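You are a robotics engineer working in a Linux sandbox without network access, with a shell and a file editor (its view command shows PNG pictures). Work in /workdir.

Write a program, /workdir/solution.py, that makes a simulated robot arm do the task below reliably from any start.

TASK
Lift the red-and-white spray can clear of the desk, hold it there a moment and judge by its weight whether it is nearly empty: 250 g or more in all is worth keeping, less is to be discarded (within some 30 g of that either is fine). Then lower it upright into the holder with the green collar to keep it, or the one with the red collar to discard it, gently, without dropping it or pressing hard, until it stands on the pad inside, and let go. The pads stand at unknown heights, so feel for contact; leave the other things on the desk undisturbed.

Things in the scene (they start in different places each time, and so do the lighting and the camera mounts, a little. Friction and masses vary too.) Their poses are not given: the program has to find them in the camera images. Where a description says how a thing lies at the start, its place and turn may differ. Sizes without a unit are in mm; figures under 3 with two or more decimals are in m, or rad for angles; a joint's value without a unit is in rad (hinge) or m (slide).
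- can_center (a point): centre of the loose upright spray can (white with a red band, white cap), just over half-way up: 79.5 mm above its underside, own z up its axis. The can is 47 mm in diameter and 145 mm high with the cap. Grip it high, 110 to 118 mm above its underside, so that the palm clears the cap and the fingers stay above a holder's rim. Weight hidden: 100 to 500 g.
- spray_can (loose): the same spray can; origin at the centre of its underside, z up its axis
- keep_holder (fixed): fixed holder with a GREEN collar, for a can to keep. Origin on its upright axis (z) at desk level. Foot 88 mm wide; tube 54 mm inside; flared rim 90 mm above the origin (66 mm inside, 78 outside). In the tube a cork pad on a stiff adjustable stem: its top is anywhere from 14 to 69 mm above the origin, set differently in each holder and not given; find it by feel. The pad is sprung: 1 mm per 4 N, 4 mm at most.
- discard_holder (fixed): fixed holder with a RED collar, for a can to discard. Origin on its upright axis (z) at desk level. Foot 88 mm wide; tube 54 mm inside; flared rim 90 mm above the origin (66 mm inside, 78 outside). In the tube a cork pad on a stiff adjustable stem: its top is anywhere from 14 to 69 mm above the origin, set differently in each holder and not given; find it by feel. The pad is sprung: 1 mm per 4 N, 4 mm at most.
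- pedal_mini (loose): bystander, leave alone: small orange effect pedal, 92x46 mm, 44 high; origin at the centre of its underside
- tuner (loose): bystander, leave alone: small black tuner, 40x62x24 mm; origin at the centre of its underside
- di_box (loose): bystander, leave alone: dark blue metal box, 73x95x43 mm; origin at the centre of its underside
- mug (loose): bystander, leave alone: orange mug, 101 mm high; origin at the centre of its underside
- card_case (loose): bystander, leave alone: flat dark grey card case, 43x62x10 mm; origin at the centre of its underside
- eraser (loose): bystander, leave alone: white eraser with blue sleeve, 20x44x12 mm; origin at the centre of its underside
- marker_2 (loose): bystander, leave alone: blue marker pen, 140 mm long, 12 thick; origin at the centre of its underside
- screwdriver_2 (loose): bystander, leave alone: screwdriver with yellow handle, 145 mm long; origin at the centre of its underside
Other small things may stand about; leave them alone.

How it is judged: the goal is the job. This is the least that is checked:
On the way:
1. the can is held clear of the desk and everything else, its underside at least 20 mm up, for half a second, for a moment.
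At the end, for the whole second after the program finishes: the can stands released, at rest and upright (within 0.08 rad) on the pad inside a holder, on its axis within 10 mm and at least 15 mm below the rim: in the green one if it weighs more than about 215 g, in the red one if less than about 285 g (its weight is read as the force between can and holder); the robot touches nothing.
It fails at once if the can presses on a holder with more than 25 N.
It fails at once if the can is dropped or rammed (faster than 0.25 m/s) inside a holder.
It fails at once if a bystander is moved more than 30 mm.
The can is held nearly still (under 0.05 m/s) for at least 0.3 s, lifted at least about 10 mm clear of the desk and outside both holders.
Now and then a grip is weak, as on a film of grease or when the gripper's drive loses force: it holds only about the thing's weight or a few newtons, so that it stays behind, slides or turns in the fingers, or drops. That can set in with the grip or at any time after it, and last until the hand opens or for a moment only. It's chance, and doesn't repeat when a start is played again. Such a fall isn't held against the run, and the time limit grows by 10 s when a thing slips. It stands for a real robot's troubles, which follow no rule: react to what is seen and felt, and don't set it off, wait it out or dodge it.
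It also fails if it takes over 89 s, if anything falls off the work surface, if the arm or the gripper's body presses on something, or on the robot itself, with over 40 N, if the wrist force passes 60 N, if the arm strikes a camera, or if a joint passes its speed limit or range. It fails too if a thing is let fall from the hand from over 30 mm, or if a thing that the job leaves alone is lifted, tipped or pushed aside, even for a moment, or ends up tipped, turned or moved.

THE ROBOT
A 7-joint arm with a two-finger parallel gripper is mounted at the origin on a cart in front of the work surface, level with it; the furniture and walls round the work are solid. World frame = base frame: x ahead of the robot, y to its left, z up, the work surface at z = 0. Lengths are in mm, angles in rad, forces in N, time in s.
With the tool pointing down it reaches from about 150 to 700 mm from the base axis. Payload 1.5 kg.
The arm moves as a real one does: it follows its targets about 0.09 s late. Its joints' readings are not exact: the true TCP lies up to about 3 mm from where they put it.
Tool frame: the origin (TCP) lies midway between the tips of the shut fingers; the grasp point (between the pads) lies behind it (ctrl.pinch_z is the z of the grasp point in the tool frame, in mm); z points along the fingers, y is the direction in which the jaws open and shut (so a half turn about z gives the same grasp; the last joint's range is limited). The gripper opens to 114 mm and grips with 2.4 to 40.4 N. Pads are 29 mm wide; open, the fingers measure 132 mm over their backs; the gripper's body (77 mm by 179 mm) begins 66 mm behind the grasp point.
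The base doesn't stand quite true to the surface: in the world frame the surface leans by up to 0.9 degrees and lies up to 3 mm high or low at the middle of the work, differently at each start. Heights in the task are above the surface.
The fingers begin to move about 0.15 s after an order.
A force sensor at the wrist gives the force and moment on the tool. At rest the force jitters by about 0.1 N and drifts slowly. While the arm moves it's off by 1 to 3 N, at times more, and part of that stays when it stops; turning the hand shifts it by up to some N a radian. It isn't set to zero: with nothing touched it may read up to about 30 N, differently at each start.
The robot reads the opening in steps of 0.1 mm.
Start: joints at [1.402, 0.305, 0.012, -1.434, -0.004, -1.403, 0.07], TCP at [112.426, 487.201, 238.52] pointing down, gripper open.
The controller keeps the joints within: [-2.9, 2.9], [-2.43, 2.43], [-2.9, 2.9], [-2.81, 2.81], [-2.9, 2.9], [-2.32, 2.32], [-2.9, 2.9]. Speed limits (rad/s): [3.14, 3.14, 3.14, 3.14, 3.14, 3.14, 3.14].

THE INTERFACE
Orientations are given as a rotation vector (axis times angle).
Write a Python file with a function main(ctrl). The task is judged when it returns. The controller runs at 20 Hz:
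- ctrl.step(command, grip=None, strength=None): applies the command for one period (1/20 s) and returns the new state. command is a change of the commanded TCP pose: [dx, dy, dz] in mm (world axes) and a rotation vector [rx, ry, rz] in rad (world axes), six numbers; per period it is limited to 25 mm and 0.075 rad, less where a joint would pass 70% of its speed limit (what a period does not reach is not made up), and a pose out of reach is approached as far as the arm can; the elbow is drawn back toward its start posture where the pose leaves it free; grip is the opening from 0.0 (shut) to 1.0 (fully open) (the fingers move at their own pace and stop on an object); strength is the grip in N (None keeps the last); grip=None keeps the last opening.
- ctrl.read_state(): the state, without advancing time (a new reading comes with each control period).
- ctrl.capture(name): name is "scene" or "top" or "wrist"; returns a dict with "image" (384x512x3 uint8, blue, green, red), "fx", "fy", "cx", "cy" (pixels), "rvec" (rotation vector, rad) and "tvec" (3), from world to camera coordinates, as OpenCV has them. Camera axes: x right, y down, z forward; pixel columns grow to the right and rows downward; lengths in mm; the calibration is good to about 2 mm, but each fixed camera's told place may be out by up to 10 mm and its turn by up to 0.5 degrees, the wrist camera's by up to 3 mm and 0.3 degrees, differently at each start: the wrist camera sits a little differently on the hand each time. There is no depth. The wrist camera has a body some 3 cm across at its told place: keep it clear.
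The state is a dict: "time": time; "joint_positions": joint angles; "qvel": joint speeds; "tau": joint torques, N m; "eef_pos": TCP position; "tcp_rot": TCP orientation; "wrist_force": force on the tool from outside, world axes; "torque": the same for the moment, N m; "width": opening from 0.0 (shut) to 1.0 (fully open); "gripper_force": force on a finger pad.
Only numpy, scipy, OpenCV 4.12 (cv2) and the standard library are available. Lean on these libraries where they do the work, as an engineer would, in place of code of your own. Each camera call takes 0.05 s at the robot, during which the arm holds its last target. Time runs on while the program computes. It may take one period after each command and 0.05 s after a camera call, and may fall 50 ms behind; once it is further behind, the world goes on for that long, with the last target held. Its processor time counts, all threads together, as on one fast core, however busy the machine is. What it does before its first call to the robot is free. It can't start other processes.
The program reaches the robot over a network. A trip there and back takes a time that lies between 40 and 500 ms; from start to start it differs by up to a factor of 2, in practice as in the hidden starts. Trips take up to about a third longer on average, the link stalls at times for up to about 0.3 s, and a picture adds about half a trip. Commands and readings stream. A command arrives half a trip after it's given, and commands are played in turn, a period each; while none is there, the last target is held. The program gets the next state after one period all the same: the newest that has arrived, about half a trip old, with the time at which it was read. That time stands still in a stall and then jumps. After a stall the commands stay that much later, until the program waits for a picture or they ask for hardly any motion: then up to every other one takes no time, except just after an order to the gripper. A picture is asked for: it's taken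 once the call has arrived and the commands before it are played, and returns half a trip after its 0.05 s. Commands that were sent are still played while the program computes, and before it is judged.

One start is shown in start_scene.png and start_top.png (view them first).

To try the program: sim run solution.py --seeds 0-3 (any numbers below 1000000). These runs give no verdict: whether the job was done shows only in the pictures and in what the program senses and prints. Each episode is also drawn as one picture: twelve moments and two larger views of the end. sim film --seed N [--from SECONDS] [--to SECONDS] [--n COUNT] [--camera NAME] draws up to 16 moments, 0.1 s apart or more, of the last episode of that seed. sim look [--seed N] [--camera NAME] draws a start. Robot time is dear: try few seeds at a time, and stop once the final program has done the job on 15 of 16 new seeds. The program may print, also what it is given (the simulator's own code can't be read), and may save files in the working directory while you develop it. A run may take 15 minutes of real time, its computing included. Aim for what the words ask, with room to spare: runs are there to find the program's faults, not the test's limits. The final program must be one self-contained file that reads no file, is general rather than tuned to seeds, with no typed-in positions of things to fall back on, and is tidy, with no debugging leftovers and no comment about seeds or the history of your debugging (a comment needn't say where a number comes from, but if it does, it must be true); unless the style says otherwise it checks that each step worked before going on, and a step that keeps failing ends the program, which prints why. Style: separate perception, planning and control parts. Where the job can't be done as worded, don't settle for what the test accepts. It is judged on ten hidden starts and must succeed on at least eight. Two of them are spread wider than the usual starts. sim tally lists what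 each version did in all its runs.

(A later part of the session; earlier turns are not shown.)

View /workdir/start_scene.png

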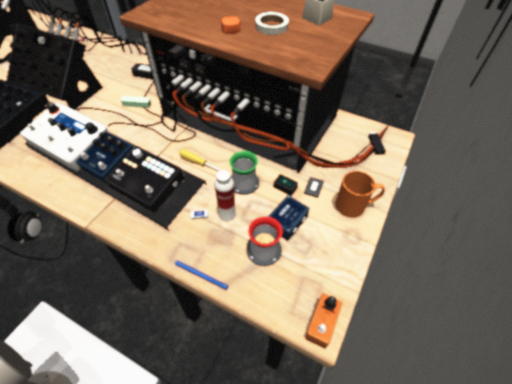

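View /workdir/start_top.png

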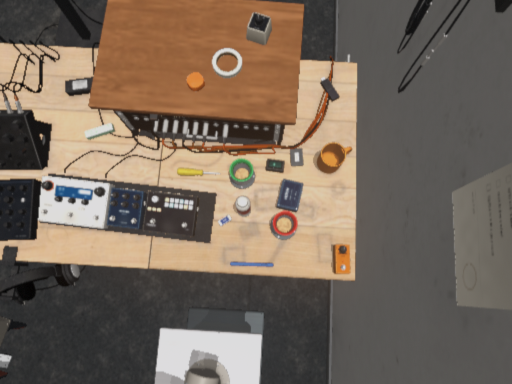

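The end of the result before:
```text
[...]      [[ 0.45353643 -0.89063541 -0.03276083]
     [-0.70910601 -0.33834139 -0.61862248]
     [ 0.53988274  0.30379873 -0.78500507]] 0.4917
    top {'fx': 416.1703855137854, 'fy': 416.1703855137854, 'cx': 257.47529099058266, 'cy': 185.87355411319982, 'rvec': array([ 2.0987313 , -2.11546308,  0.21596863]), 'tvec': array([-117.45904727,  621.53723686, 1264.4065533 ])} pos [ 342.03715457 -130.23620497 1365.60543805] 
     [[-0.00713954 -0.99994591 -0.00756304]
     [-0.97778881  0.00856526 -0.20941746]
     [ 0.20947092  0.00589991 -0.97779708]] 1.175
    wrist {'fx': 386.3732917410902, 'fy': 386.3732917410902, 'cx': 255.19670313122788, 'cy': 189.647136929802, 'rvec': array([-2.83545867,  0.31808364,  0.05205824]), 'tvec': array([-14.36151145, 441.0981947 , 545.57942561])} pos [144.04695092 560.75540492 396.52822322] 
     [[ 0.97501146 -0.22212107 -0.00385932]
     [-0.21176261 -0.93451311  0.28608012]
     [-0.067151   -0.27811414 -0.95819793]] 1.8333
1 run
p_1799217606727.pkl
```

```bash
cd /workdir; cat > u.py <<'E'
import numpy as np,cv2,pickle,glob
from scipy.spatial.transform import Rotation as Ro
def cam(c):
    R=cv2.Rodrigues(np.array(c['rvec'],float))[0]; t=np.array(c['tvec']).ravel()
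    K=np.array([[c['fx'],0,c['cx']],[0,c['fy'],c['cy']],[0,0,1]]); return K,R,t
def back(c,u,v,z):
    K,R,t=cam(c); o=-R.T@t; d=R.T@np.linalg.solve(K,[u,v,1]); return o+d*(z-o[2])/d[2]
def tri(cs,uvs):
    P=[cam(c)[0]@np.c_[cam(c)[1],cam(c)[2]] for c in cs]
    X=cv2.triangulatePoints(P[0],P[1],np.array(uvs[0],float),np.array(uvs[1],float)).ravel(); return X[:3]/X[3]
E
python3 -c "
from u import *
o=pickle.load(open(glob.glob('d/p_*')[0],'rb'))
a=cv2.resize(o['top']['image'],None,fx=2,fy=2,interpolation=cv2.INTER_CUBIC);b=cv2.resize(o['scene']['image'],None,fx=2,fy=2,interpolation=cv2.INTER_CUBIC)
cv2.imwrite('m.png',np.vstack([a,b]))
K,R,t=cam(o['wrist']);Rt=Ro.from_rotvec(o['s']['tcp_rot']).as_matrix()
print(Rt.T@(-R.T@t-o['s']['eef_pos']),Rt.T@R.T)
"
```

View /workdir/m.png

```text
[  78.86108684   15.871178   -163.08844148] [[ 5.77754364e-04 -9.60916178e-01 -2.76838878e-01]
 [ 9.99999492e-01  3.26454754e-04  9.53834292e-04]
 [-8.26179435e-04 -2.76839289e-01  9.60915879e-01]]
```

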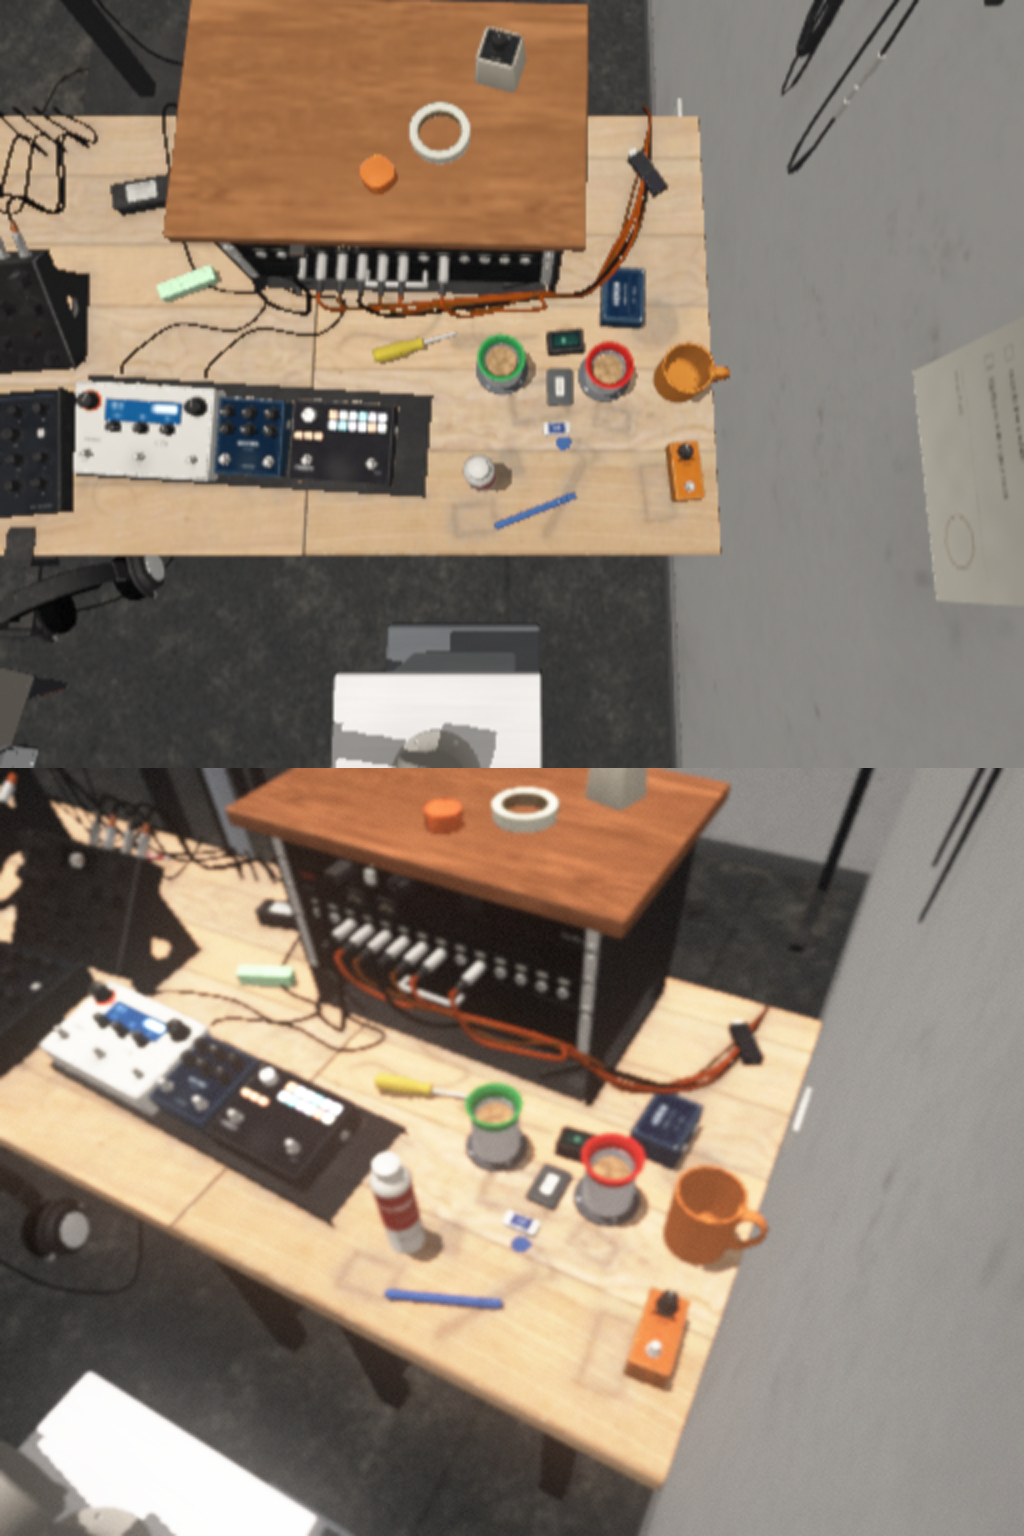

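```bash
cd /workdir; python3 -c "
from u import *
np.set_printoptions(precision=0,suppress=True)
o=pickle.load(open(glob.glob('d/p_*')[0],'rb'))
T,S=o['top'],o['scene']
def t(a,b): return tri([T,S],[np.array(a)/2,(np.array(b)-[0,768])/2])
print('shelf R',t((585,247),(627,922)),'shelf L',t((165,236),(229,808)))
print('green',t((501,358),(494,1106)),'red',t((609,366),(612,1159)),'cap',t((479,468),(387,1162)),'mug',t((686,368),(711,1192)))
print('desk corner',t((720,553),(660,1483)),t((698,117),(820,1020)))
print('knob',t((196,406),(178,1028)),'synth',t((45,252),(125,868)), 'plug',t((443,275),(468,982)))
print('headph',t((150,570),(72,1226)))
print('rack foot',back(S,592/2,(1100-768)/2,0))
"
```

```text
shelf R [ 731. -219.  331.] shelf L [746. 331. 344.]
green [ 639. -100.   82.] red [ 625. -271.   79.] cap [458. -69. 158.] mug [ 620. -392.   90.]
desk corner [ 334. -453.  -27.] [1101. -454.   -6.]
knob [559. 369. 108.] synth [753. 570. 222.] plug [742. -15. 183.]
headph [ 311.  553. -201.]
rack foot [ 774. -186.    0.]
```

```bash
cd /workdir; cat > exp1.py <<'E'
import numpy as np, cv2, pickle, time
from scipy.spatial.transform import Rotation as Ro
def down(yaw): return Ro.from_euler('z',yaw)*Ro.from_euler('x',np.pi)
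def main(ctrl):
    log=[];caps=[];marks=[]
    s=ctrl.read_state(); p=s['eef_pos'].copy(); R=Ro.from_rotvec(s['tcp_rot'])
    st=dict(p=p,R=R,yaw=np.arctan2(R.as_matrix()[1,0],R.as_matrix()[0,0]))
    def step(p,R,**k):
        s=ctrl.step(np.r_[p-st['p'],(R*st['R'].inv()).as_rotvec()],**k); st['p']=p;st['R']=R
        log.append(dict(s,cmd=p.copy(),yaw=st['yaw'])); return s
    def move(p,yaw,T,polar=False):
        p0=st['p'].copy();y0=st['yaw'];p=np.array(p,float);n=int(T*20)
        for i in range(1,n+1):
            a=i/n;a=a*a*(3-2*a)
            q=p0+(p-p0)*a
            if polar:
                r=np.hypot(*p0[:2])*(1-a)+np.hypot(*p[:2])*a; az=np.arctan2(p0[1],p0[0])*(1-a)+np.arctan2(p[1],p[0])*a
                q[:2]=r*np.cos(az),r*np.sin(az)
            st['yaw']=y0+(yaw-y0)*a; step(q,down(st['yaw']))
    def wait(T):
        for i in range(int(T*20)): step(st['p'],st['R'])
    def cap(n):
        c=ctrl.capture(n); c['s']=ctrl.read_state(); caps.append(c)
    wait(1)
    move([458,-69,260],np.radians(-165),5,True);wait(.8);cap('wrist');cap('top');cap('scene')
    s=ctrl.read_state();print(s['joint_positions'],s['eef_pos'])
    for q,y in [([625,-100,230],-165),([615,-271,230],-175),([458,-69,200],-165)]:
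        move(q,np.radians(y),1.5);wait(.8);cap('wrist');s=ctrl.read_state();print(s['joint_positions'],s['eef_pos'])
    y=st['yaw']
    for T in [.7,.7,2,2]:
        move([458,-69,230],y,T);wait(1.5);move([458,-69,200],y,T);wait(1.5)
    move([458,-69,203],y,1);wait(1.5);move([458,-69,200],y,1);wait(1.5)
    pickle.dump((log,caps),open('d/e1.pkl','wb'))
E
sim run exp1.py --seeds 0; python3 -c "import matplotlib" 
```

```text
seed 0: ran (47.27 s)
  peaks (forces smoothed over 0.04 s; joint_speed as a share of its limit): {'wrist_N': 1.37, 'joint_speed': 0.28}
  printed:
    [ 0.24717375  0.31337968 -0.43750886 -1.40174516  0.13192149 -1.46607383
      2.6954024 ] [460.48727424 -67.93180671 264.23490082]
    [-0.01838057  0.690177   -0.19836947 -0.87302318  0.12595491 -1.59866969
      2.71191509] [627.69794912 -98.86576386 234.17182044]
    [-0.33757937  0.78796455 -0.07425873 -0.67799111  0.05274317 -1.68759584
      2.67223736] [ 617.50071865 -269.98917989  234.20249088]
    [ 0.01246501  0.27159467 -0.11225668 -1.57874741  0.03205511 -1.30097057
      2.77744114] [460.9634083  -68.00264823 204.71192577]
seed 0 drawn, picture: /workdir/pics/film_2_0.png
1 run
Traceback (most recent call last):
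  File "<string>", line 1, in <module>
    import matplotlib
ModuleNotFoundError: No module named 'matplotlib'
```

```bash
cd /workdir; cat >> u.py <<'E'
def plot(t,series,fn,W=1500,H=220):
    rows=[]
    for name,Y in series:
        Y=np.array(Y,float).reshape(len(t),-1); im=np.full((H,W,3),255,np.uint8); lo,hi=Y.min(),Y.max()+1e-9
        for k in range(int(t[0]),int(t[-1])+1):
            x=int((k-t[0])/(t[-1]-t[0])*(W-1)); cv2.line(im,(x,0),(x,H),(200,200,200) if k%5==0 else (240,240,240))
            if k%5==0: cv2.putText(im,str(k),(x,H-3),0,.4,(0,0,0))
        for j in range(Y.shape[1]):
            P=np.c_[(t-t[0])/(t[-1]-t[0])*(W-1),H-10-(Y[:,j]-lo)/(hi-lo)*(H-20)].astype(np.int32)
            cv2.polylines(im,[P],False,[(0,0,255),(0,160,0),(255,0,0),(0,0,0)][j%4])
        cv2.putText(im,f'{name} [{lo:.2f},{hi:.2f}]',(5,15),0,.5,(0,0,0)); im[-1]=0; rows.append(im)
    cv2.imwrite(fn,np.vstack(rows))
E
python3 -c "
from u import *
log,caps=pickle.load(open('d/e1.pkl','rb'))
g=lambda k:np.array([l[k] for l in log])
t=g('time');F=g('wrist_force')
plot(t,[('z',g('eef_pos')[:,2]),('err',np.clip(g('eef_pos')-g('cmd'),-8,8)),('Fxy',F[:,:2]),('Fz',F[:,2]),('tau2',g('tau')[:,1]),('dt',np.diff(t,prepend=0))],'m.png')
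w=[c['image'] for c in caps]
cv2.imwrite('m2.png',np.vstack([np.hstack([w[0],w[3],w[1]]),np.hstack([w[4],w[5],w[2]])]))
np.set_printoptions(precision=3,suppress=True)
for c in [caps[i] for i in (0,3,4,5)]:
  K,R,tt=cam(c);Rt=Ro.from_rotvec(c['s']['tcp_rot']).as_matrix();print(Rt.T@(-R.T@tt-c['s']['eef_pos']),Ro.from_matrix(Rt.T@R.T).as_rotvec(),Rt[:,2])
print(g('eef_pos')[10:20],g('tcp_rot')[10:20],g('eef_pos')[-10:])
"
```

View /workdir/m.png

View /workdir/m2.png

View /workdir/pics/film_2_0.png

```text
[  78.825   16.12  -163.217] [-0.221 -0.219  1.559] [-0.011  0.002 -1.   ]
[  78.2     15.902 -162.62 ] [-0.22  -0.219  1.559] [-0.011  0.002 -1.   ]
[  78.396   15.996 -162.514] [-0.22  -0.218  1.559] [-0.01   0.004 -1.   ]
[  78.809   15.987 -163.299] [-0.221 -0.219  1.559] [-0.008  0.002 -1.   ]
[[109.756 486.027 234.148]
 [109.752 486.066 234.22 ]
 [109.762 486.03  234.156]
 [109.75  486.058 234.216]
 [109.761 486.034 234.172]
 [109.767 486.037 234.197]
 [109.763 486.036 234.174]
 [109.759 486.06  234.207]
 [109.759 486.037 234.181]
 [109.765 486.052 234.201]] [[ 2.454  1.957 -0.017]
 [ 2.454  1.957 -0.017]
 [ 2.454  1.957 -0.017]
 [ 2.454  1.957 -0.017]
 [ 2.454  1.957 -0.017]
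 [ 2.454  1.957 -0.017]
 [ 2.454  1.957 -0.017]
 [ 2.454  1.957 -0.017]
 [ 2.454  1.957 -0.017]
 [ 2.454  1.957 -0.017]] [[460.56  -67.912 204.463]
 [460.559 -67.861 204.389]
 [460.56  -67.913 204.354]
 [460.56  -67.88  204.321]
 [460.561 -67.832 204.296]
 [460.447 -67.834 204.202]
 [460.44  -67.826 204.179]
 [460.421 -67.823 204.159]
 [460.422 -67.831 204.153]
 [460.422 -67.825 204.152]]
```

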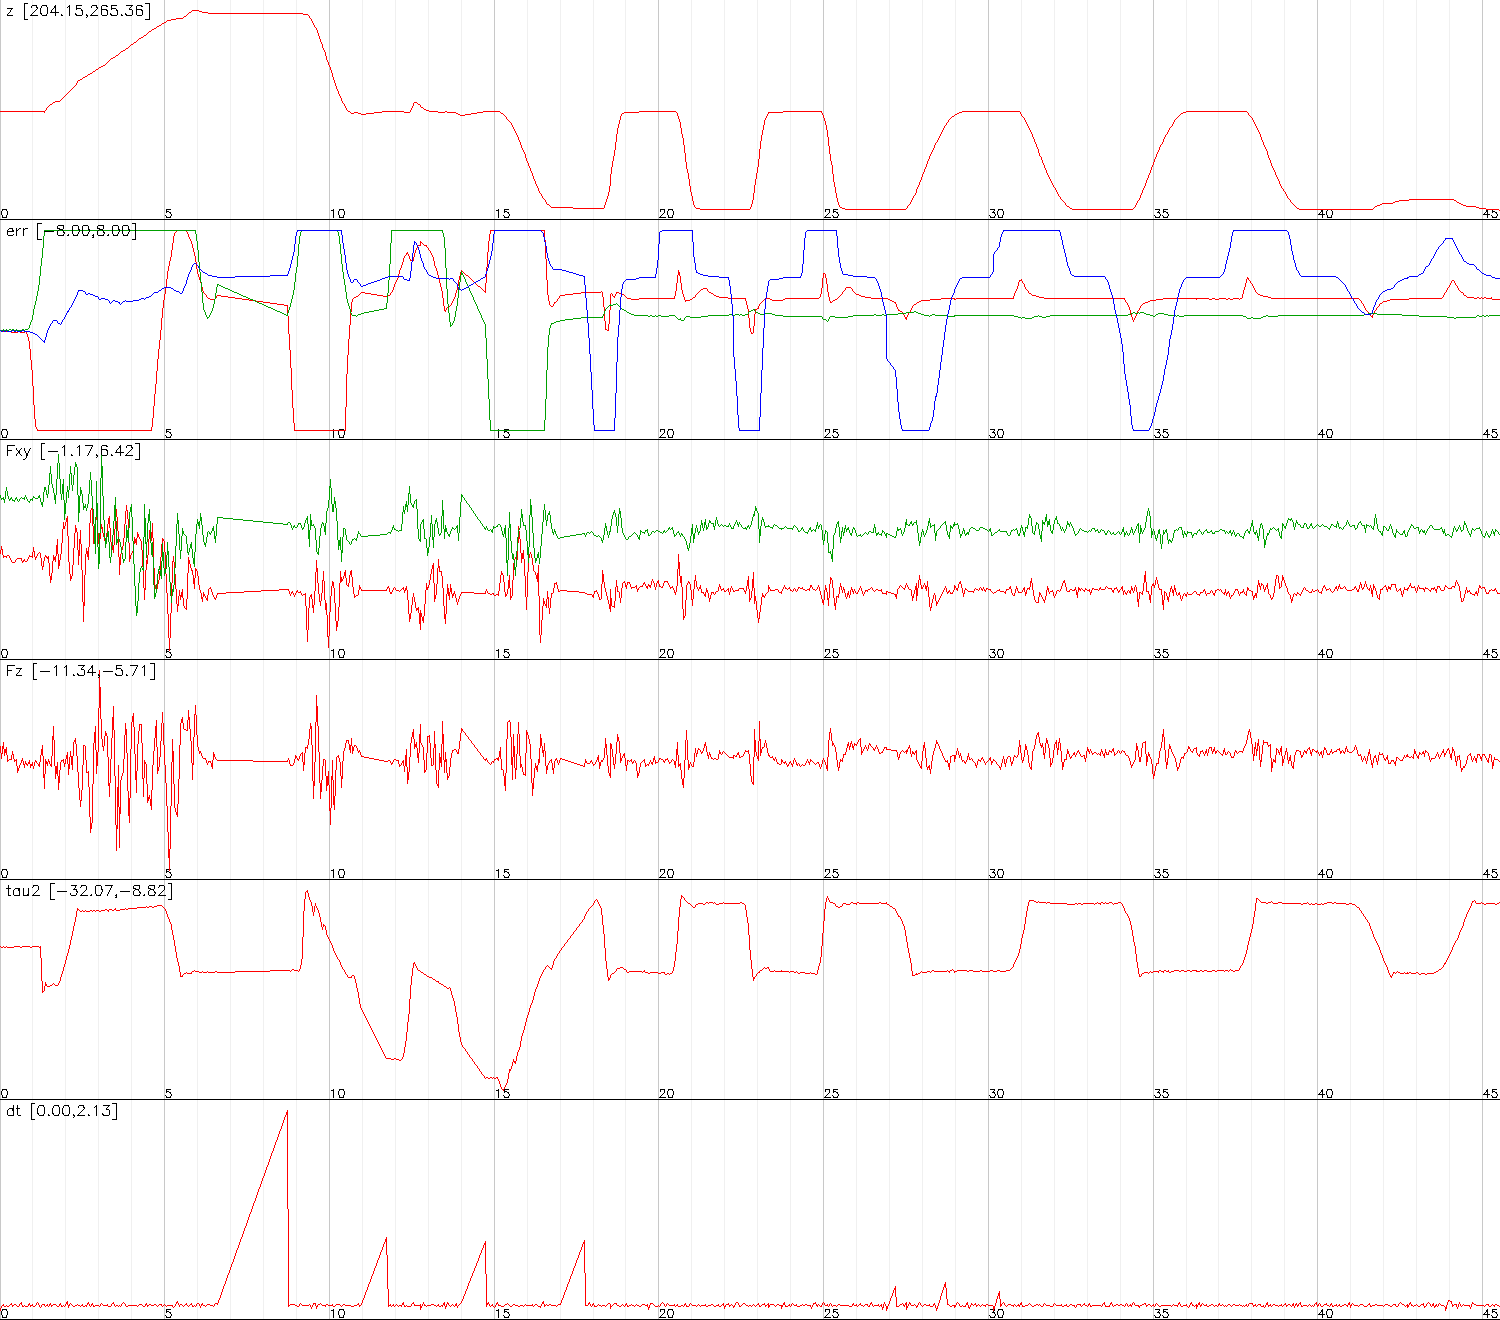

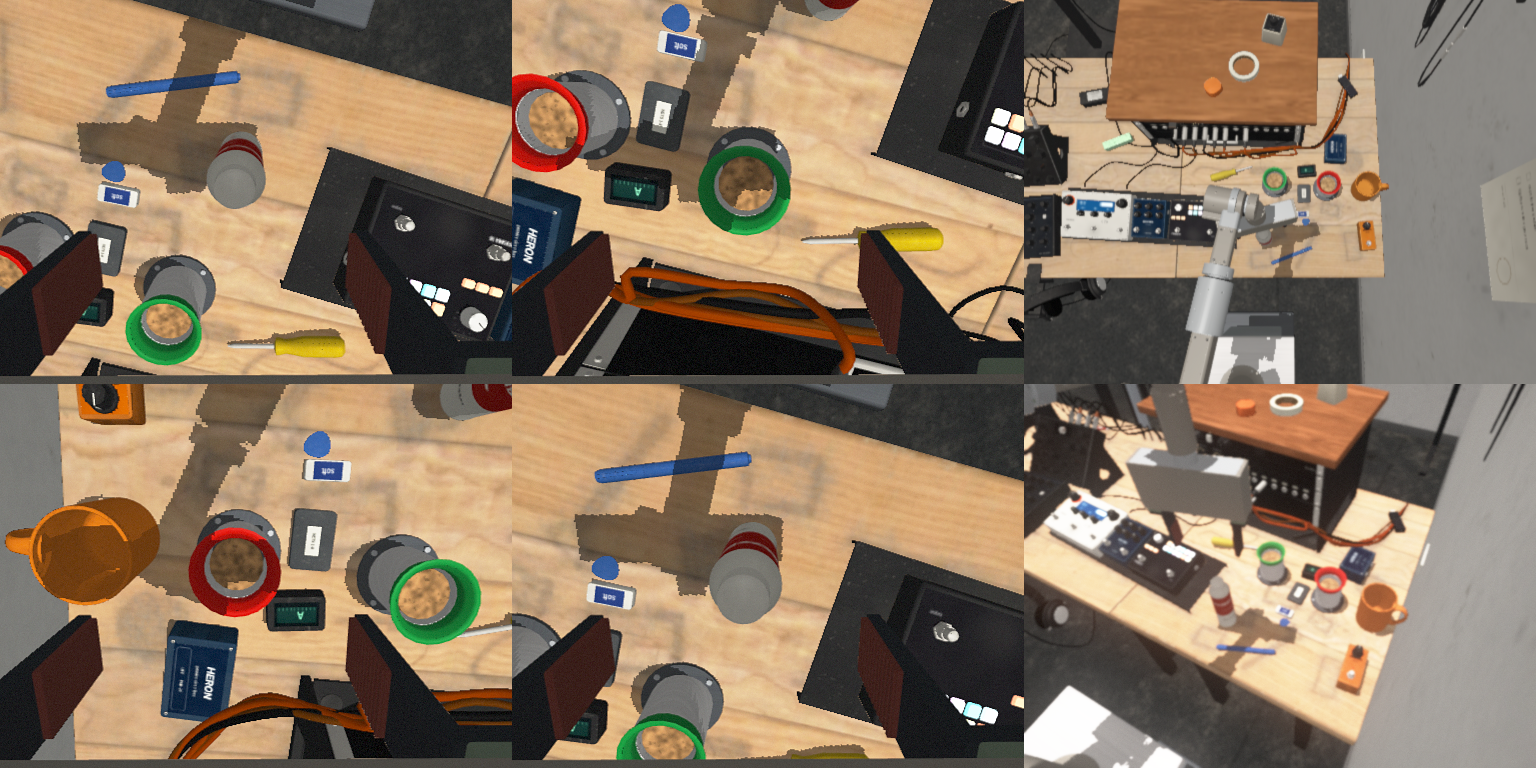

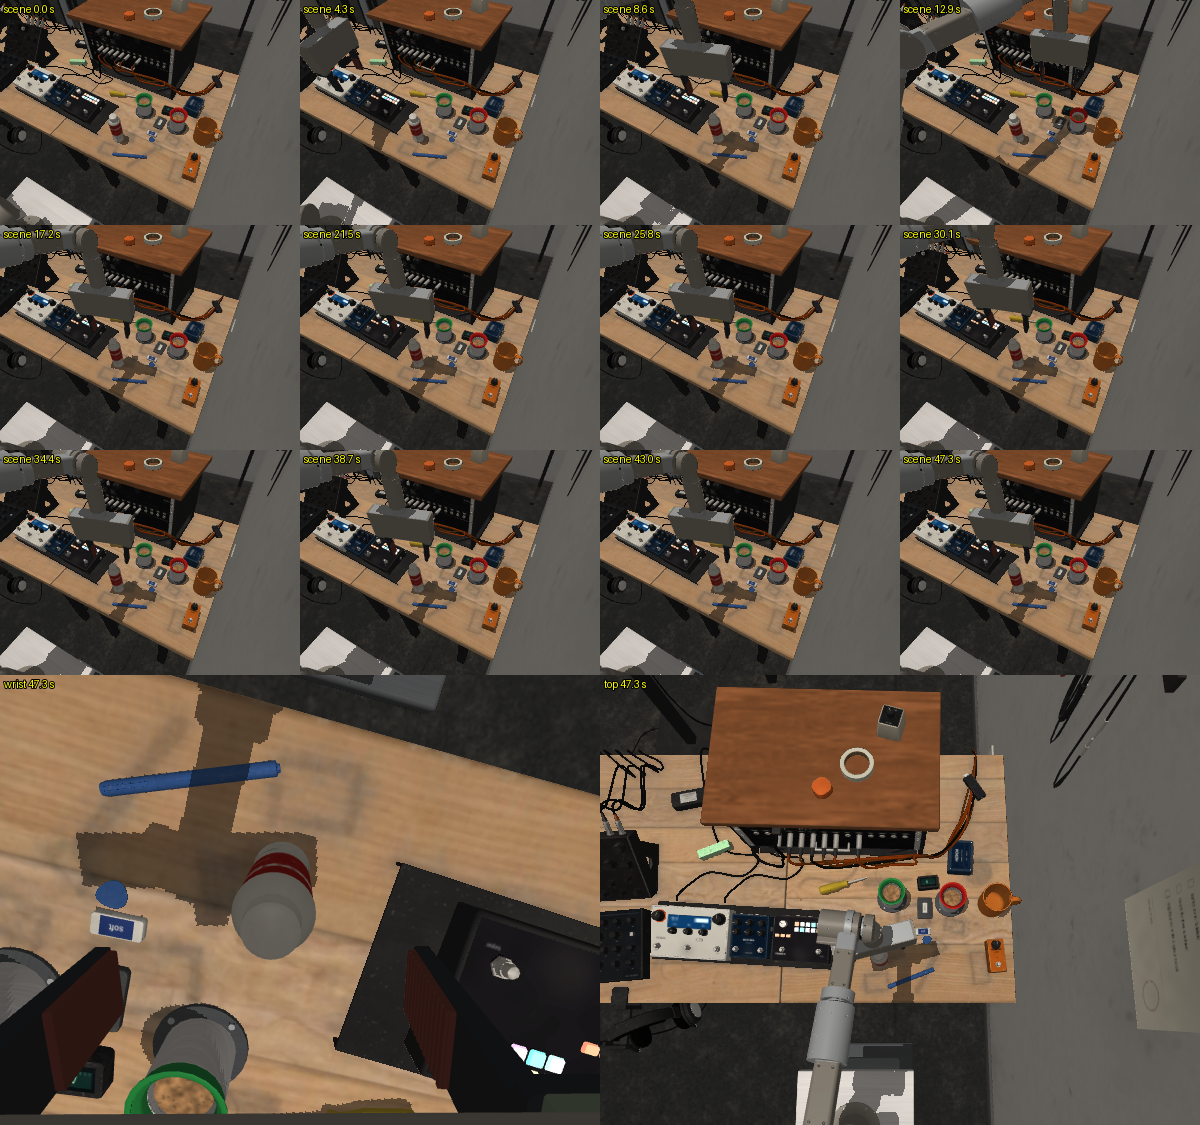

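```bash
cd /workdir; python3 -c "
from u import *
np.set_printoptions(precision=2,suppress=True,linewidth=200)
log,caps=pickle.load(open('d/e1.pkl','rb'))
g=lambda k:np.array([l[k] for l in log])
t=g('time');F=g('wrist_force');M=g('torque');v=np.linalg.norm(g('qvel'),axis=1)
for a in np.arange(17.5,45.5,.5):
  m=(t>=a)&(t<a+.5)
  if m.sum(): print(a,F[m].mean(0),F[m].std(0),M[m].mean(0)*10,v[m].mean().round(3),g('eef_pos')[m,2].mean().round(1))
cv2.imwrite('m.png',np.hstack([cv2.resize(caps[5]['image'][110:270,160:300],None,fx=5,fy=5,interpolation=cv2.INTER_CUBIC),cv2.resize(caps[3]['image'][110:270,160:300],None,fx=5,fy=5,interpolation=cv2.INTER_CUBIC),cv2.resize(caps[2]['image'][180:260,180:220],None,fx=10,fy=10,interpolation=cv2.INTER_CUBIC)]))
"
```

View /workdir/m.png

```text
17.5 [ 0.96  3.26 -8.32] [0.03 0.06 0.07] [ 1.59 -0.16  0.12] 0.004 204.7
18.0 [ 1.03  3.19 -8.26] [0.32 0.18 0.24] [ 1.56 -0.24  0.15] 0.063 205.2
18.5 [ 0.93  3.63 -8.06] [0.41 0.37 0.35] [ 1.63 -0.33  0.05] 0.145 224.9
19.0 [ 1.22  3.17 -8.39] [0.1  0.11 0.16] [ 1.56 -0.31  0.12] 0.006 234.1
19.5 [ 1.3   3.3  -8.32] [0.11 0.06 0.07] [ 1.57 -0.3   0.11] 0.005 234.2
20.0 [ 1.27  3.34 -8.27] [0.12 0.1  0.05] [ 1.55 -0.29  0.1 ] 0.007 234.2
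20.5 [ 1.19  3.08 -8.29] [0.67 0.21 0.44] [ 1.54 -0.26  0.09] 0.176 224.8
21.0 [ 1.08  3.42 -8.06] [0.29 0.24 0.21] [ 1.57 -0.22  0.12] 0.036 205.0
21.5 [ 1.03  3.58 -8.12] [0.15 0.11 0.1 ] [ 1.58 -0.28  0.08] 0.006 204.3
22.0 [ 1.1   3.55 -8.15] [0.08 0.09 0.05] [ 1.62 -0.26  0.12] 0.004 204.2
22.5 [ 1.06  3.68 -8.16] [0.38 0.29 0.45] [ 1.65 -0.34  0.15] 0.109 206.5
23.0 [ 0.75  3.52 -7.95] [0.44 0.27 0.31] [ 1.62 -0.24  0.06] 0.111 229.0
23.5 [ 1.11  3.48 -8.31] [0.08 0.06 0.06] [ 1.65 -0.31  0.13] 0.006 234.1
24.0 [ 1.12  3.41 -8.37] [0.05 0.08 0.06] [ 1.63 -0.25  0.1 ] 0.005 234.2
24.5 [ 1.12  3.45 -8.34] [0.13 0.12 0.08] [ 1.6  -0.2   0.06] 0.012 234.2
25.0 [ 0.94  3.05 -8.04] [0.39 0.47 0.36] [ 1.57 -0.25  0.1 ] 0.185 219.2
25.5 [ 1.05  3.33 -7.98] [0.17 0.19 0.19] [ 1.56 -0.17  0.08] 0.014 204.5
26.0 [ 1.07  3.23 -7.87] [0.1  0.06 0.13] [ 1.53 -0.25  0.09] 0.005 204.2
26.5 [ 1.04  3.26 -7.95] [0.06 0.11 0.06] [ 1.53 -0.21  0.08] 0.004 204.2
27.0 [ 1.09  3.3  -8.04] [0.16 0.14 0.09] [ 1.55 -0.35  0.05] 0.016 204.2
27.5 [ 1.15  3.52 -8.12] [0.28 0.28 0.19] [ 1.56 -0.2   0.04] 0.062 208.4
28.0 [ 0.79  3.38 -8.02] [0.34 0.19 0.32] [ 1.62 -0.29  0.06] 0.074 221.6
28.5 [ 1.09  3.47 -8.25] [0.12 0.22 0.13] [ 1.66 -0.26  0.03] 0.037 232.0
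29.0 [ 1.12  3.34 -8.18] [0.17 0.15 0.12] [ 1.59 -0.22  0.08] 0.008 234.1
29.5 [ 1.12  3.42 -8.31] [0.07 0.04 0.08] [ 1.5  -0.24  0.1 ] 0.004 234.2
30.0 [ 1.04  3.29 -8.28] [0.07 0.09 0.11] [ 1.6  -0.26  0.05] 0.006 234.2
30.5 [ 1.06  3.29 -8.17] [0.12 0.1  0.18] [ 1.57 -0.21  0.09] 0.016 234.2
31.0 [ 1.06  3.5  -8.09] [0.24 0.25 0.27] [ 1.62 -0.21  0.1 ] 0.069 229.3
31.5 [ 0.93  3.5  -7.91] [0.18 0.28 0.29] [ 1.6  -0.22  0.1 ] 0.075 217.1
32.0 [ 1.11  3.55 -8.04] [0.17 0.18 0.25] [ 1.58 -0.27  0.09] 0.044 207.5
32.5 [ 1.1   3.37 -8.12] [0.1  0.13 0.09] [ 1.58 -0.26  0.07] 0.006 204.3
33.0 [ 1.11  3.36 -8.03] [0.07 0.06 0.07] [ 1.53 -0.23  0.1 ] 0.004 204.2
33.5 [ 1.14  3.27 -8.04] [0.07 0.05 0.07] [ 1.58 -0.22  0.11] 0.005 204.2
34.0 [ 1.09  3.29 -8.17] [0.12 0.11 0.15] [ 1.57 -0.24  0.08] 0.023 204.4
34.5 [ 1.03  3.53 -8.08] [0.34 0.36 0.23] [ 1.56 -0.33  0.09] 0.073 211.0
35.0 [ 1.06  3.19 -8.18] [0.33 0.24 0.4 ] [ 1.59 -0.29  0.03] 0.072 223.5
35.5 [ 0.98  3.25 -8.18] [0.15 0.18 0.2 ] [ 1.53 -0.17  0.06] 0.037 232.0
36.0 [ 0.96  3.26 -8.  ] [0.05 0.09 0.08] [ 1.54 -0.24  0.06] 0.006 234.2
36.5 [ 1.03  3.3  -8.  ] [0.08 0.05 0.09] [ 1.59 -0.19  0.06] 0.005 234.2
37.0 [ 0.98  3.33 -8.07] [0.11 0.07 0.07] [ 1.56 -0.2   0.07] 0.004 234.2
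37.5 [ 1.04  3.21 -7.87] [0.1  0.1  0.21] [ 1.56 -0.23  0.06] 0.022 234.1
38.0 [ 1.12  3.32 -7.95] [0.23 0.29 0.26] [ 1.53 -0.21  0.08] 0.073 227.5
38.5 [ 1.22  3.36 -8.11] [0.33 0.16 0.25] [ 1.62 -0.28  0.08] 0.072 215.2
39.0 [ 0.97  3.64 -8.15] [0.18 0.13 0.19] [ 1.7  -0.27  0.06] 0.038 206.5
39.5 [ 1.08  3.52 -8.03] [0.07 0.08 0.08] [ 1.62 -0.26  0.06] 0.005 204.3
40.0 [ 1.1   3.54 -8.04] [0.08 0.06 0.08] [ 1.67 -0.28  0.11] 0.005 204.2
40.5 [ 1.14  3.55 -7.99] [0.08 0.1  0.06] [ 1.65 -0.22  0.08] 0.004 204.2
41.0 [ 1.2   3.53 -8.11] [0.12 0.11 0.15] [ 1.64 -0.29  0.09] 0.009 204.3
41.5 [ 1.07  3.47 -8.16] [0.18 0.2  0.15] [ 1.67 -0.28  0.04] 0.014 205.2
42.0 [ 1.19  3.37 -8.26] [0.11 0.14 0.09] [ 1.6  -0.25  0.07] 0.006 206.4
42.5 [ 1.16  3.34 -8.15] [0.12 0.15 0.08] [ 1.61 -0.29  0.11] 0.007 207.2
43.0 [ 1.14  3.41 -8.11] [0.08 0.11 0.09] [ 1.65 -0.24  0.1 ] 0.005 207.3
43.5 [ 1.16  3.34 -8.1 ] [0.08 0.11 0.09] [ 1.65 -0.21  0.16] 0.009 207.3
44.0 [ 1.1   3.39 -8.25] [0.27 0.17 0.21] [ 1.6  -0.22  0.1 ] 0.017 206.4
44.5 [ 1.04  3.37 -8.18] [0.13 0.11 0.1 ] [ 1.6  -0.15  0.05] 0.008 205.1
45.0 [ 1.08  3.24 -8.2 ] [0.08 0.11 0.12] [ 1.52 -0.22  0.11] 0.006 204.3
```

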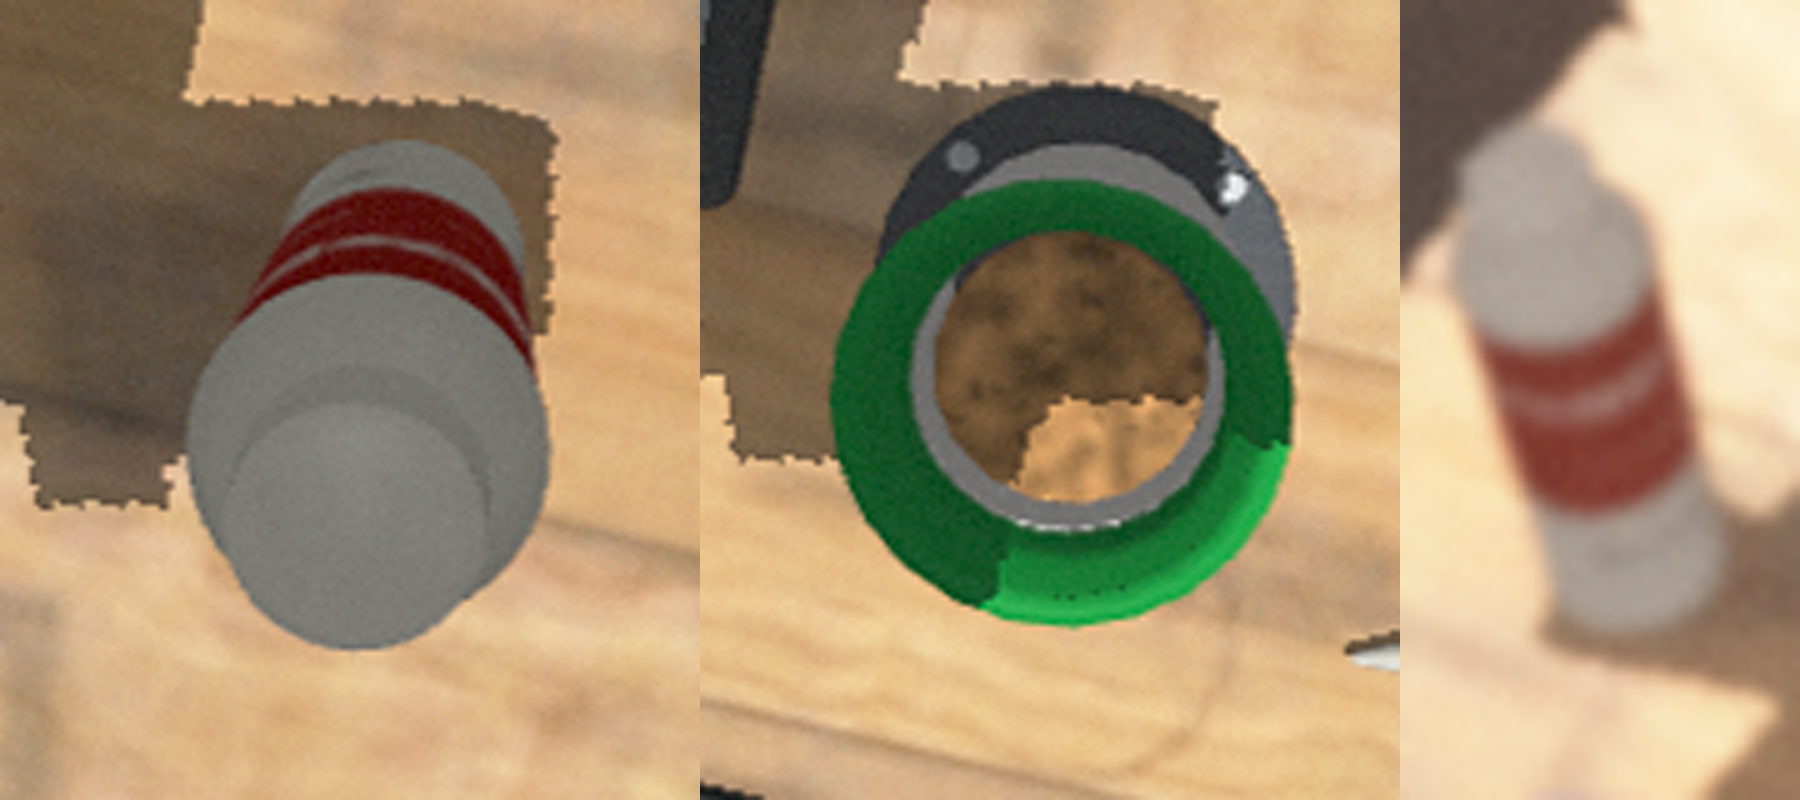

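```bash
cd /workdir; mkdir -p L; time (for s in $(seq 100 139); do f=$(sim look --seed $s --camera top | awk '{print $2}'); cp $f L/top_$s.png; done)
python3 -c "
from u import *
np.set_printoptions(precision=0,suppress=True,linewidth=200)
o=pickle.load(open(glob.glob('d/p_*')[0],'rb'));T=o['top']
sift=cv2.SIFT_create();k0,d0=sift.detectAndCompute(T['image'],None)
tiles=[]
for s in range(100,140):
  im=cv2.imread(f'L/top_{s}.png');k,d=sift.detectAndCompute(im,None)
  m=[a for a,b in cv2.BFMatcher().knnMatch(d,d0,k=2) if a.distance<.75*b.distance]
  H,_=cv2.findHomography(np.float32([k[a.queryIdx].pt for a in m]),np.float32([k0[a.trainIdx].pt for a in m]),cv2.RANSAC,2)
  w=cv2.warpPerspective(im,H,(512,384))
  t=w[120:285,190:380].copy();cv2.putText(t,str(s),(2,160),0,.4,(0,0,255));tiles.append(t)
  h=cv2.cvtColor(w,cv2.COLOR_BGR2HSV);r=[]
  for mk in [(h[...,0]>55)&(h[...,0]<80)&(h[...,1]>120)&(h[...,2]>70),((h[...,0]<4)|(h[...,0]>174))&(h[...,1]>140)&(h[...,2]>110)]:
    n,l,st,c=cv2.connectedComponentsWithStats(mk.astype(np.uint8));i=1+st[1:,4].argmax();r.append(back(T,st[i,0]+st[i,2]/2-.5,st[i,1]+st[i,3]/2-.5,90)[:2])
  print(s,*r)
cv2.imwrite('m.png',np.vstack([np.hstack(tiles[i:i+8]) for i in range(0,40,8)]))
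print(back(T,337,300,-750),back(T,337,300,-800))
"
```

View /workdir/m.png

```text

real	2m24.865s
user	0m1.589s
sys	0m0.527s
Traceback (most recent call last):
  File "<string>", line 15, in <module>
    n,l,st,c=cv2.connectedComponentsWithStats(mk.astype(np.uint8));i=1+st[1:,4].argmax();r.append(back(T,st[i,0]+st[i,2]/2-.5,st[i,1]+st[i,3]/2-.5,90)[:2])
                                                                       ~~~~~~~~~~~~~~~^^
ValueError: attempt to get argmax of an empty sequence
```

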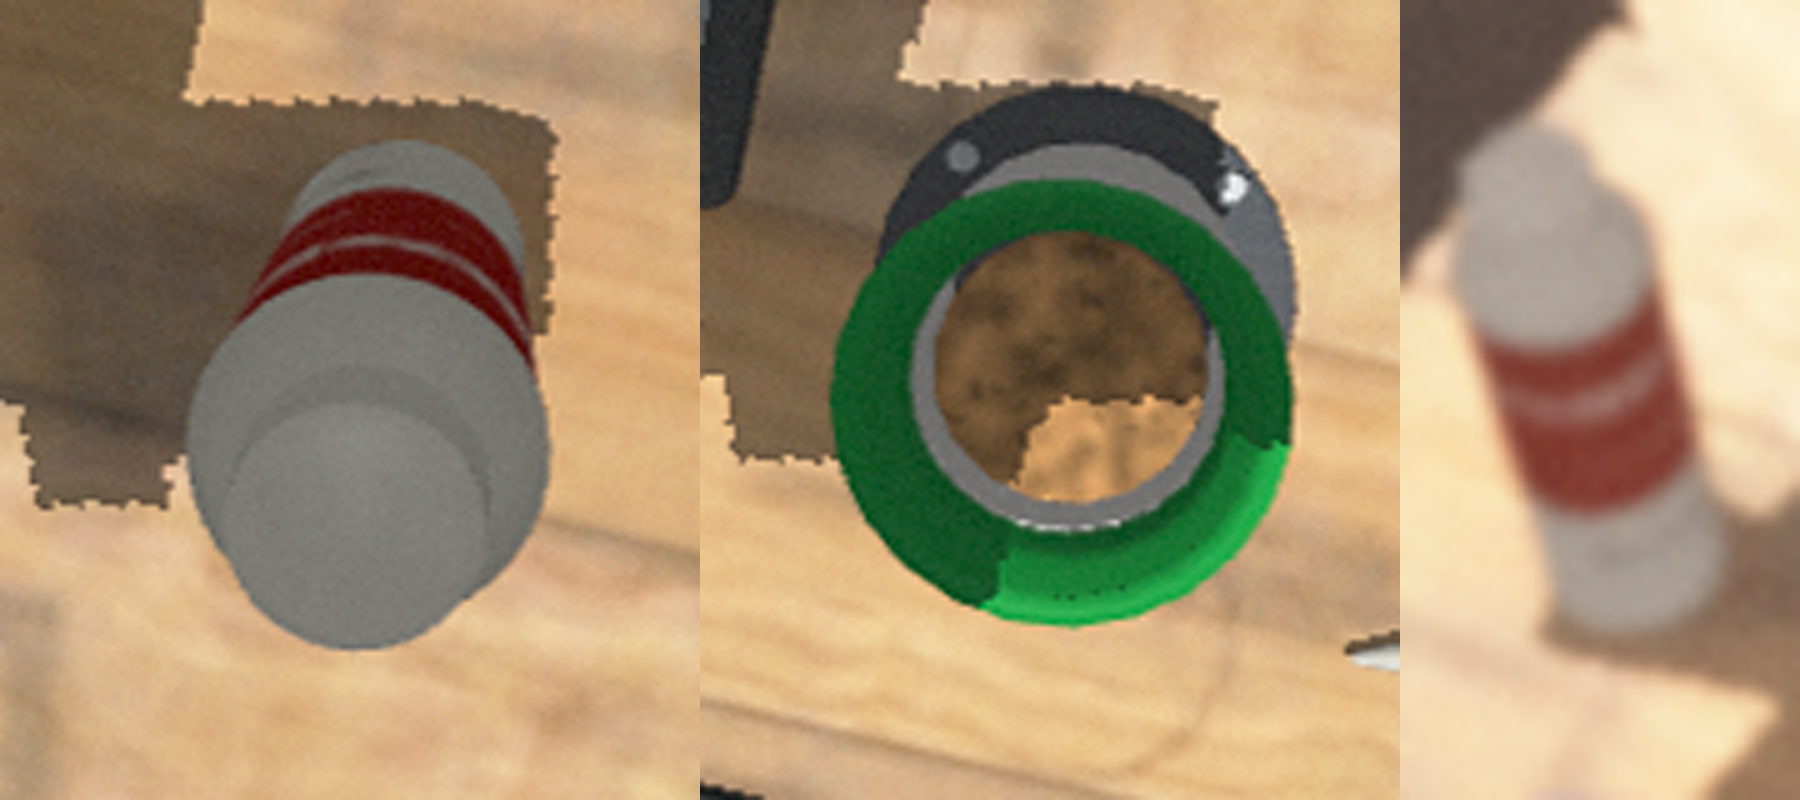

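```bash
cd /workdir; python3 -c "
from u import *
np.set_printoptions(precision=0,suppress=True,linewidth=200)
o=pickle.load(open(glob.glob('d/p_*')[0],'rb'));T=o['top']
sift=cv2.SIFT_create();k0,d0=sift.detectAndCompute(T['image'],None)
tiles=[]
for s in range(100,140):
  im=cv2.imread(f'L/top_{s}.png');k,d=sift.detectAndCompute(im,None)
  m=[a for a,b in cv2.BFMatcher().knnMatch(d,d0,k=2) if a.distance<.75*b.distance]
  H,_=cv2.findHomography(np.float32([k[a.queryIdx].pt for a in m]),np.float32([k0[a.trainIdx].pt for a in m]),cv2.RANSAC,2)
  w=cv2.warpPerspective(im,H,(512,384));cv2.imwrite(f'L/w_{s}.png',w)
  t=w[120:285,190:380].copy();cv2.putText(t,str(s),(2,160),0,.4,(0,0,255));tiles.append(t)
  h=cv2.cvtColor(w,cv2.COLOR_BGR2HSV);r=[];h[:,:200]=0
  for mk in [(h[...,0]>50)&(h[...,0]<85)&(h[...,1]>70)&(h[...,2]>60),((h[...,0]<5)|(h[...,0]>174))&(h[...,1]>110)&(h[...,2]>100)]:
    n,l,st,c=cv2.connectedComponentsWithStats(mk.astype(np.uint8));i=1+st[1:,4].argmax();r.append(back(T,st[i,0]+st[i,2]/2-.5,st[i,1]+st[i,3]/2-.5,90)[:2])
  print(s,*r)
cv2.imwrite('m.png',np.vstack([np.hstack(tiles[i:i+8]) for i in range(0,40,8)]))
print(back(T,337,300,-750),back(T,337,300,-800))
"
```

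View /workdir/m.png

```text
100 [625. -36.] [ 508. -239.]
101 [ 455. -335.] [628. -44.]
102 [572. -58.] [ 613. -342.]
103 [ 584. -350.] [619. -52.]
104 [612. -57.] [ 535. -275.]
105 [646. -66.] [ 609. -301.]
106 [ 506. -183.] [670. -69.]
107 [542. -71.] [ 545. -334.]
108 [585. -58.] [ 494. -301.]
109 [ 615. -301.] [ 660. -113.]
110 [ 636. -260.] [532. -66.]
111 [566. -79.] [ 562. -309.]
112 [620. -76.] [ 650. -208.]
113 [ 471. -102.] [ 617. -226.]
114 [ 522. -296.] [ 663. -164.]
115 [ 522. -293.] [ 559. -164.]
116 [668.  13.] [ 575. -303.]
117 [609. -77.] [ 476. -203.]
118 [ 565. -192.] [644. -87.]
119 [607. -60.] [ 638. -291.]
120 [ 536. -124.] [ 666. -185.]
121 [ 652. -117.] [ 592. -236.]
122 [ 631. -107.] [ 539. -261.]
123 [ 463. -212.] [ 650. -135.]
124 [ 539. -277.] [517. -83.]
125 [654. -31.] [ 547. -255.]
126 [640. -44.] [ 583. -364.]
127 [560. -77.] [ 509. -202.]
128 [ 463. -207.] [638. -57.]
129 [ 601. -235.] [499. -96.]
130 [ 525. -335.] [ 553. -161.]
131 [625. -85.] [ 571. -281.]
132 [ 610. -299.] [465. -63.]
133 [ 586. -113.] [ 539. -292.]
134 [ 503. -339.] [ 508. -140.]
135 [488. -65.] [ 602. -180.]
136 [541. -73.] [ 617. -286.]
137 [ 553. -105.] [ 666. -234.]
138 [ 544. -117.] [ 602. -362.]
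139 [ 527. -100.] [ 588. -300.]
[ 220. -503. -750.] [ 217. -512. -800.]
```

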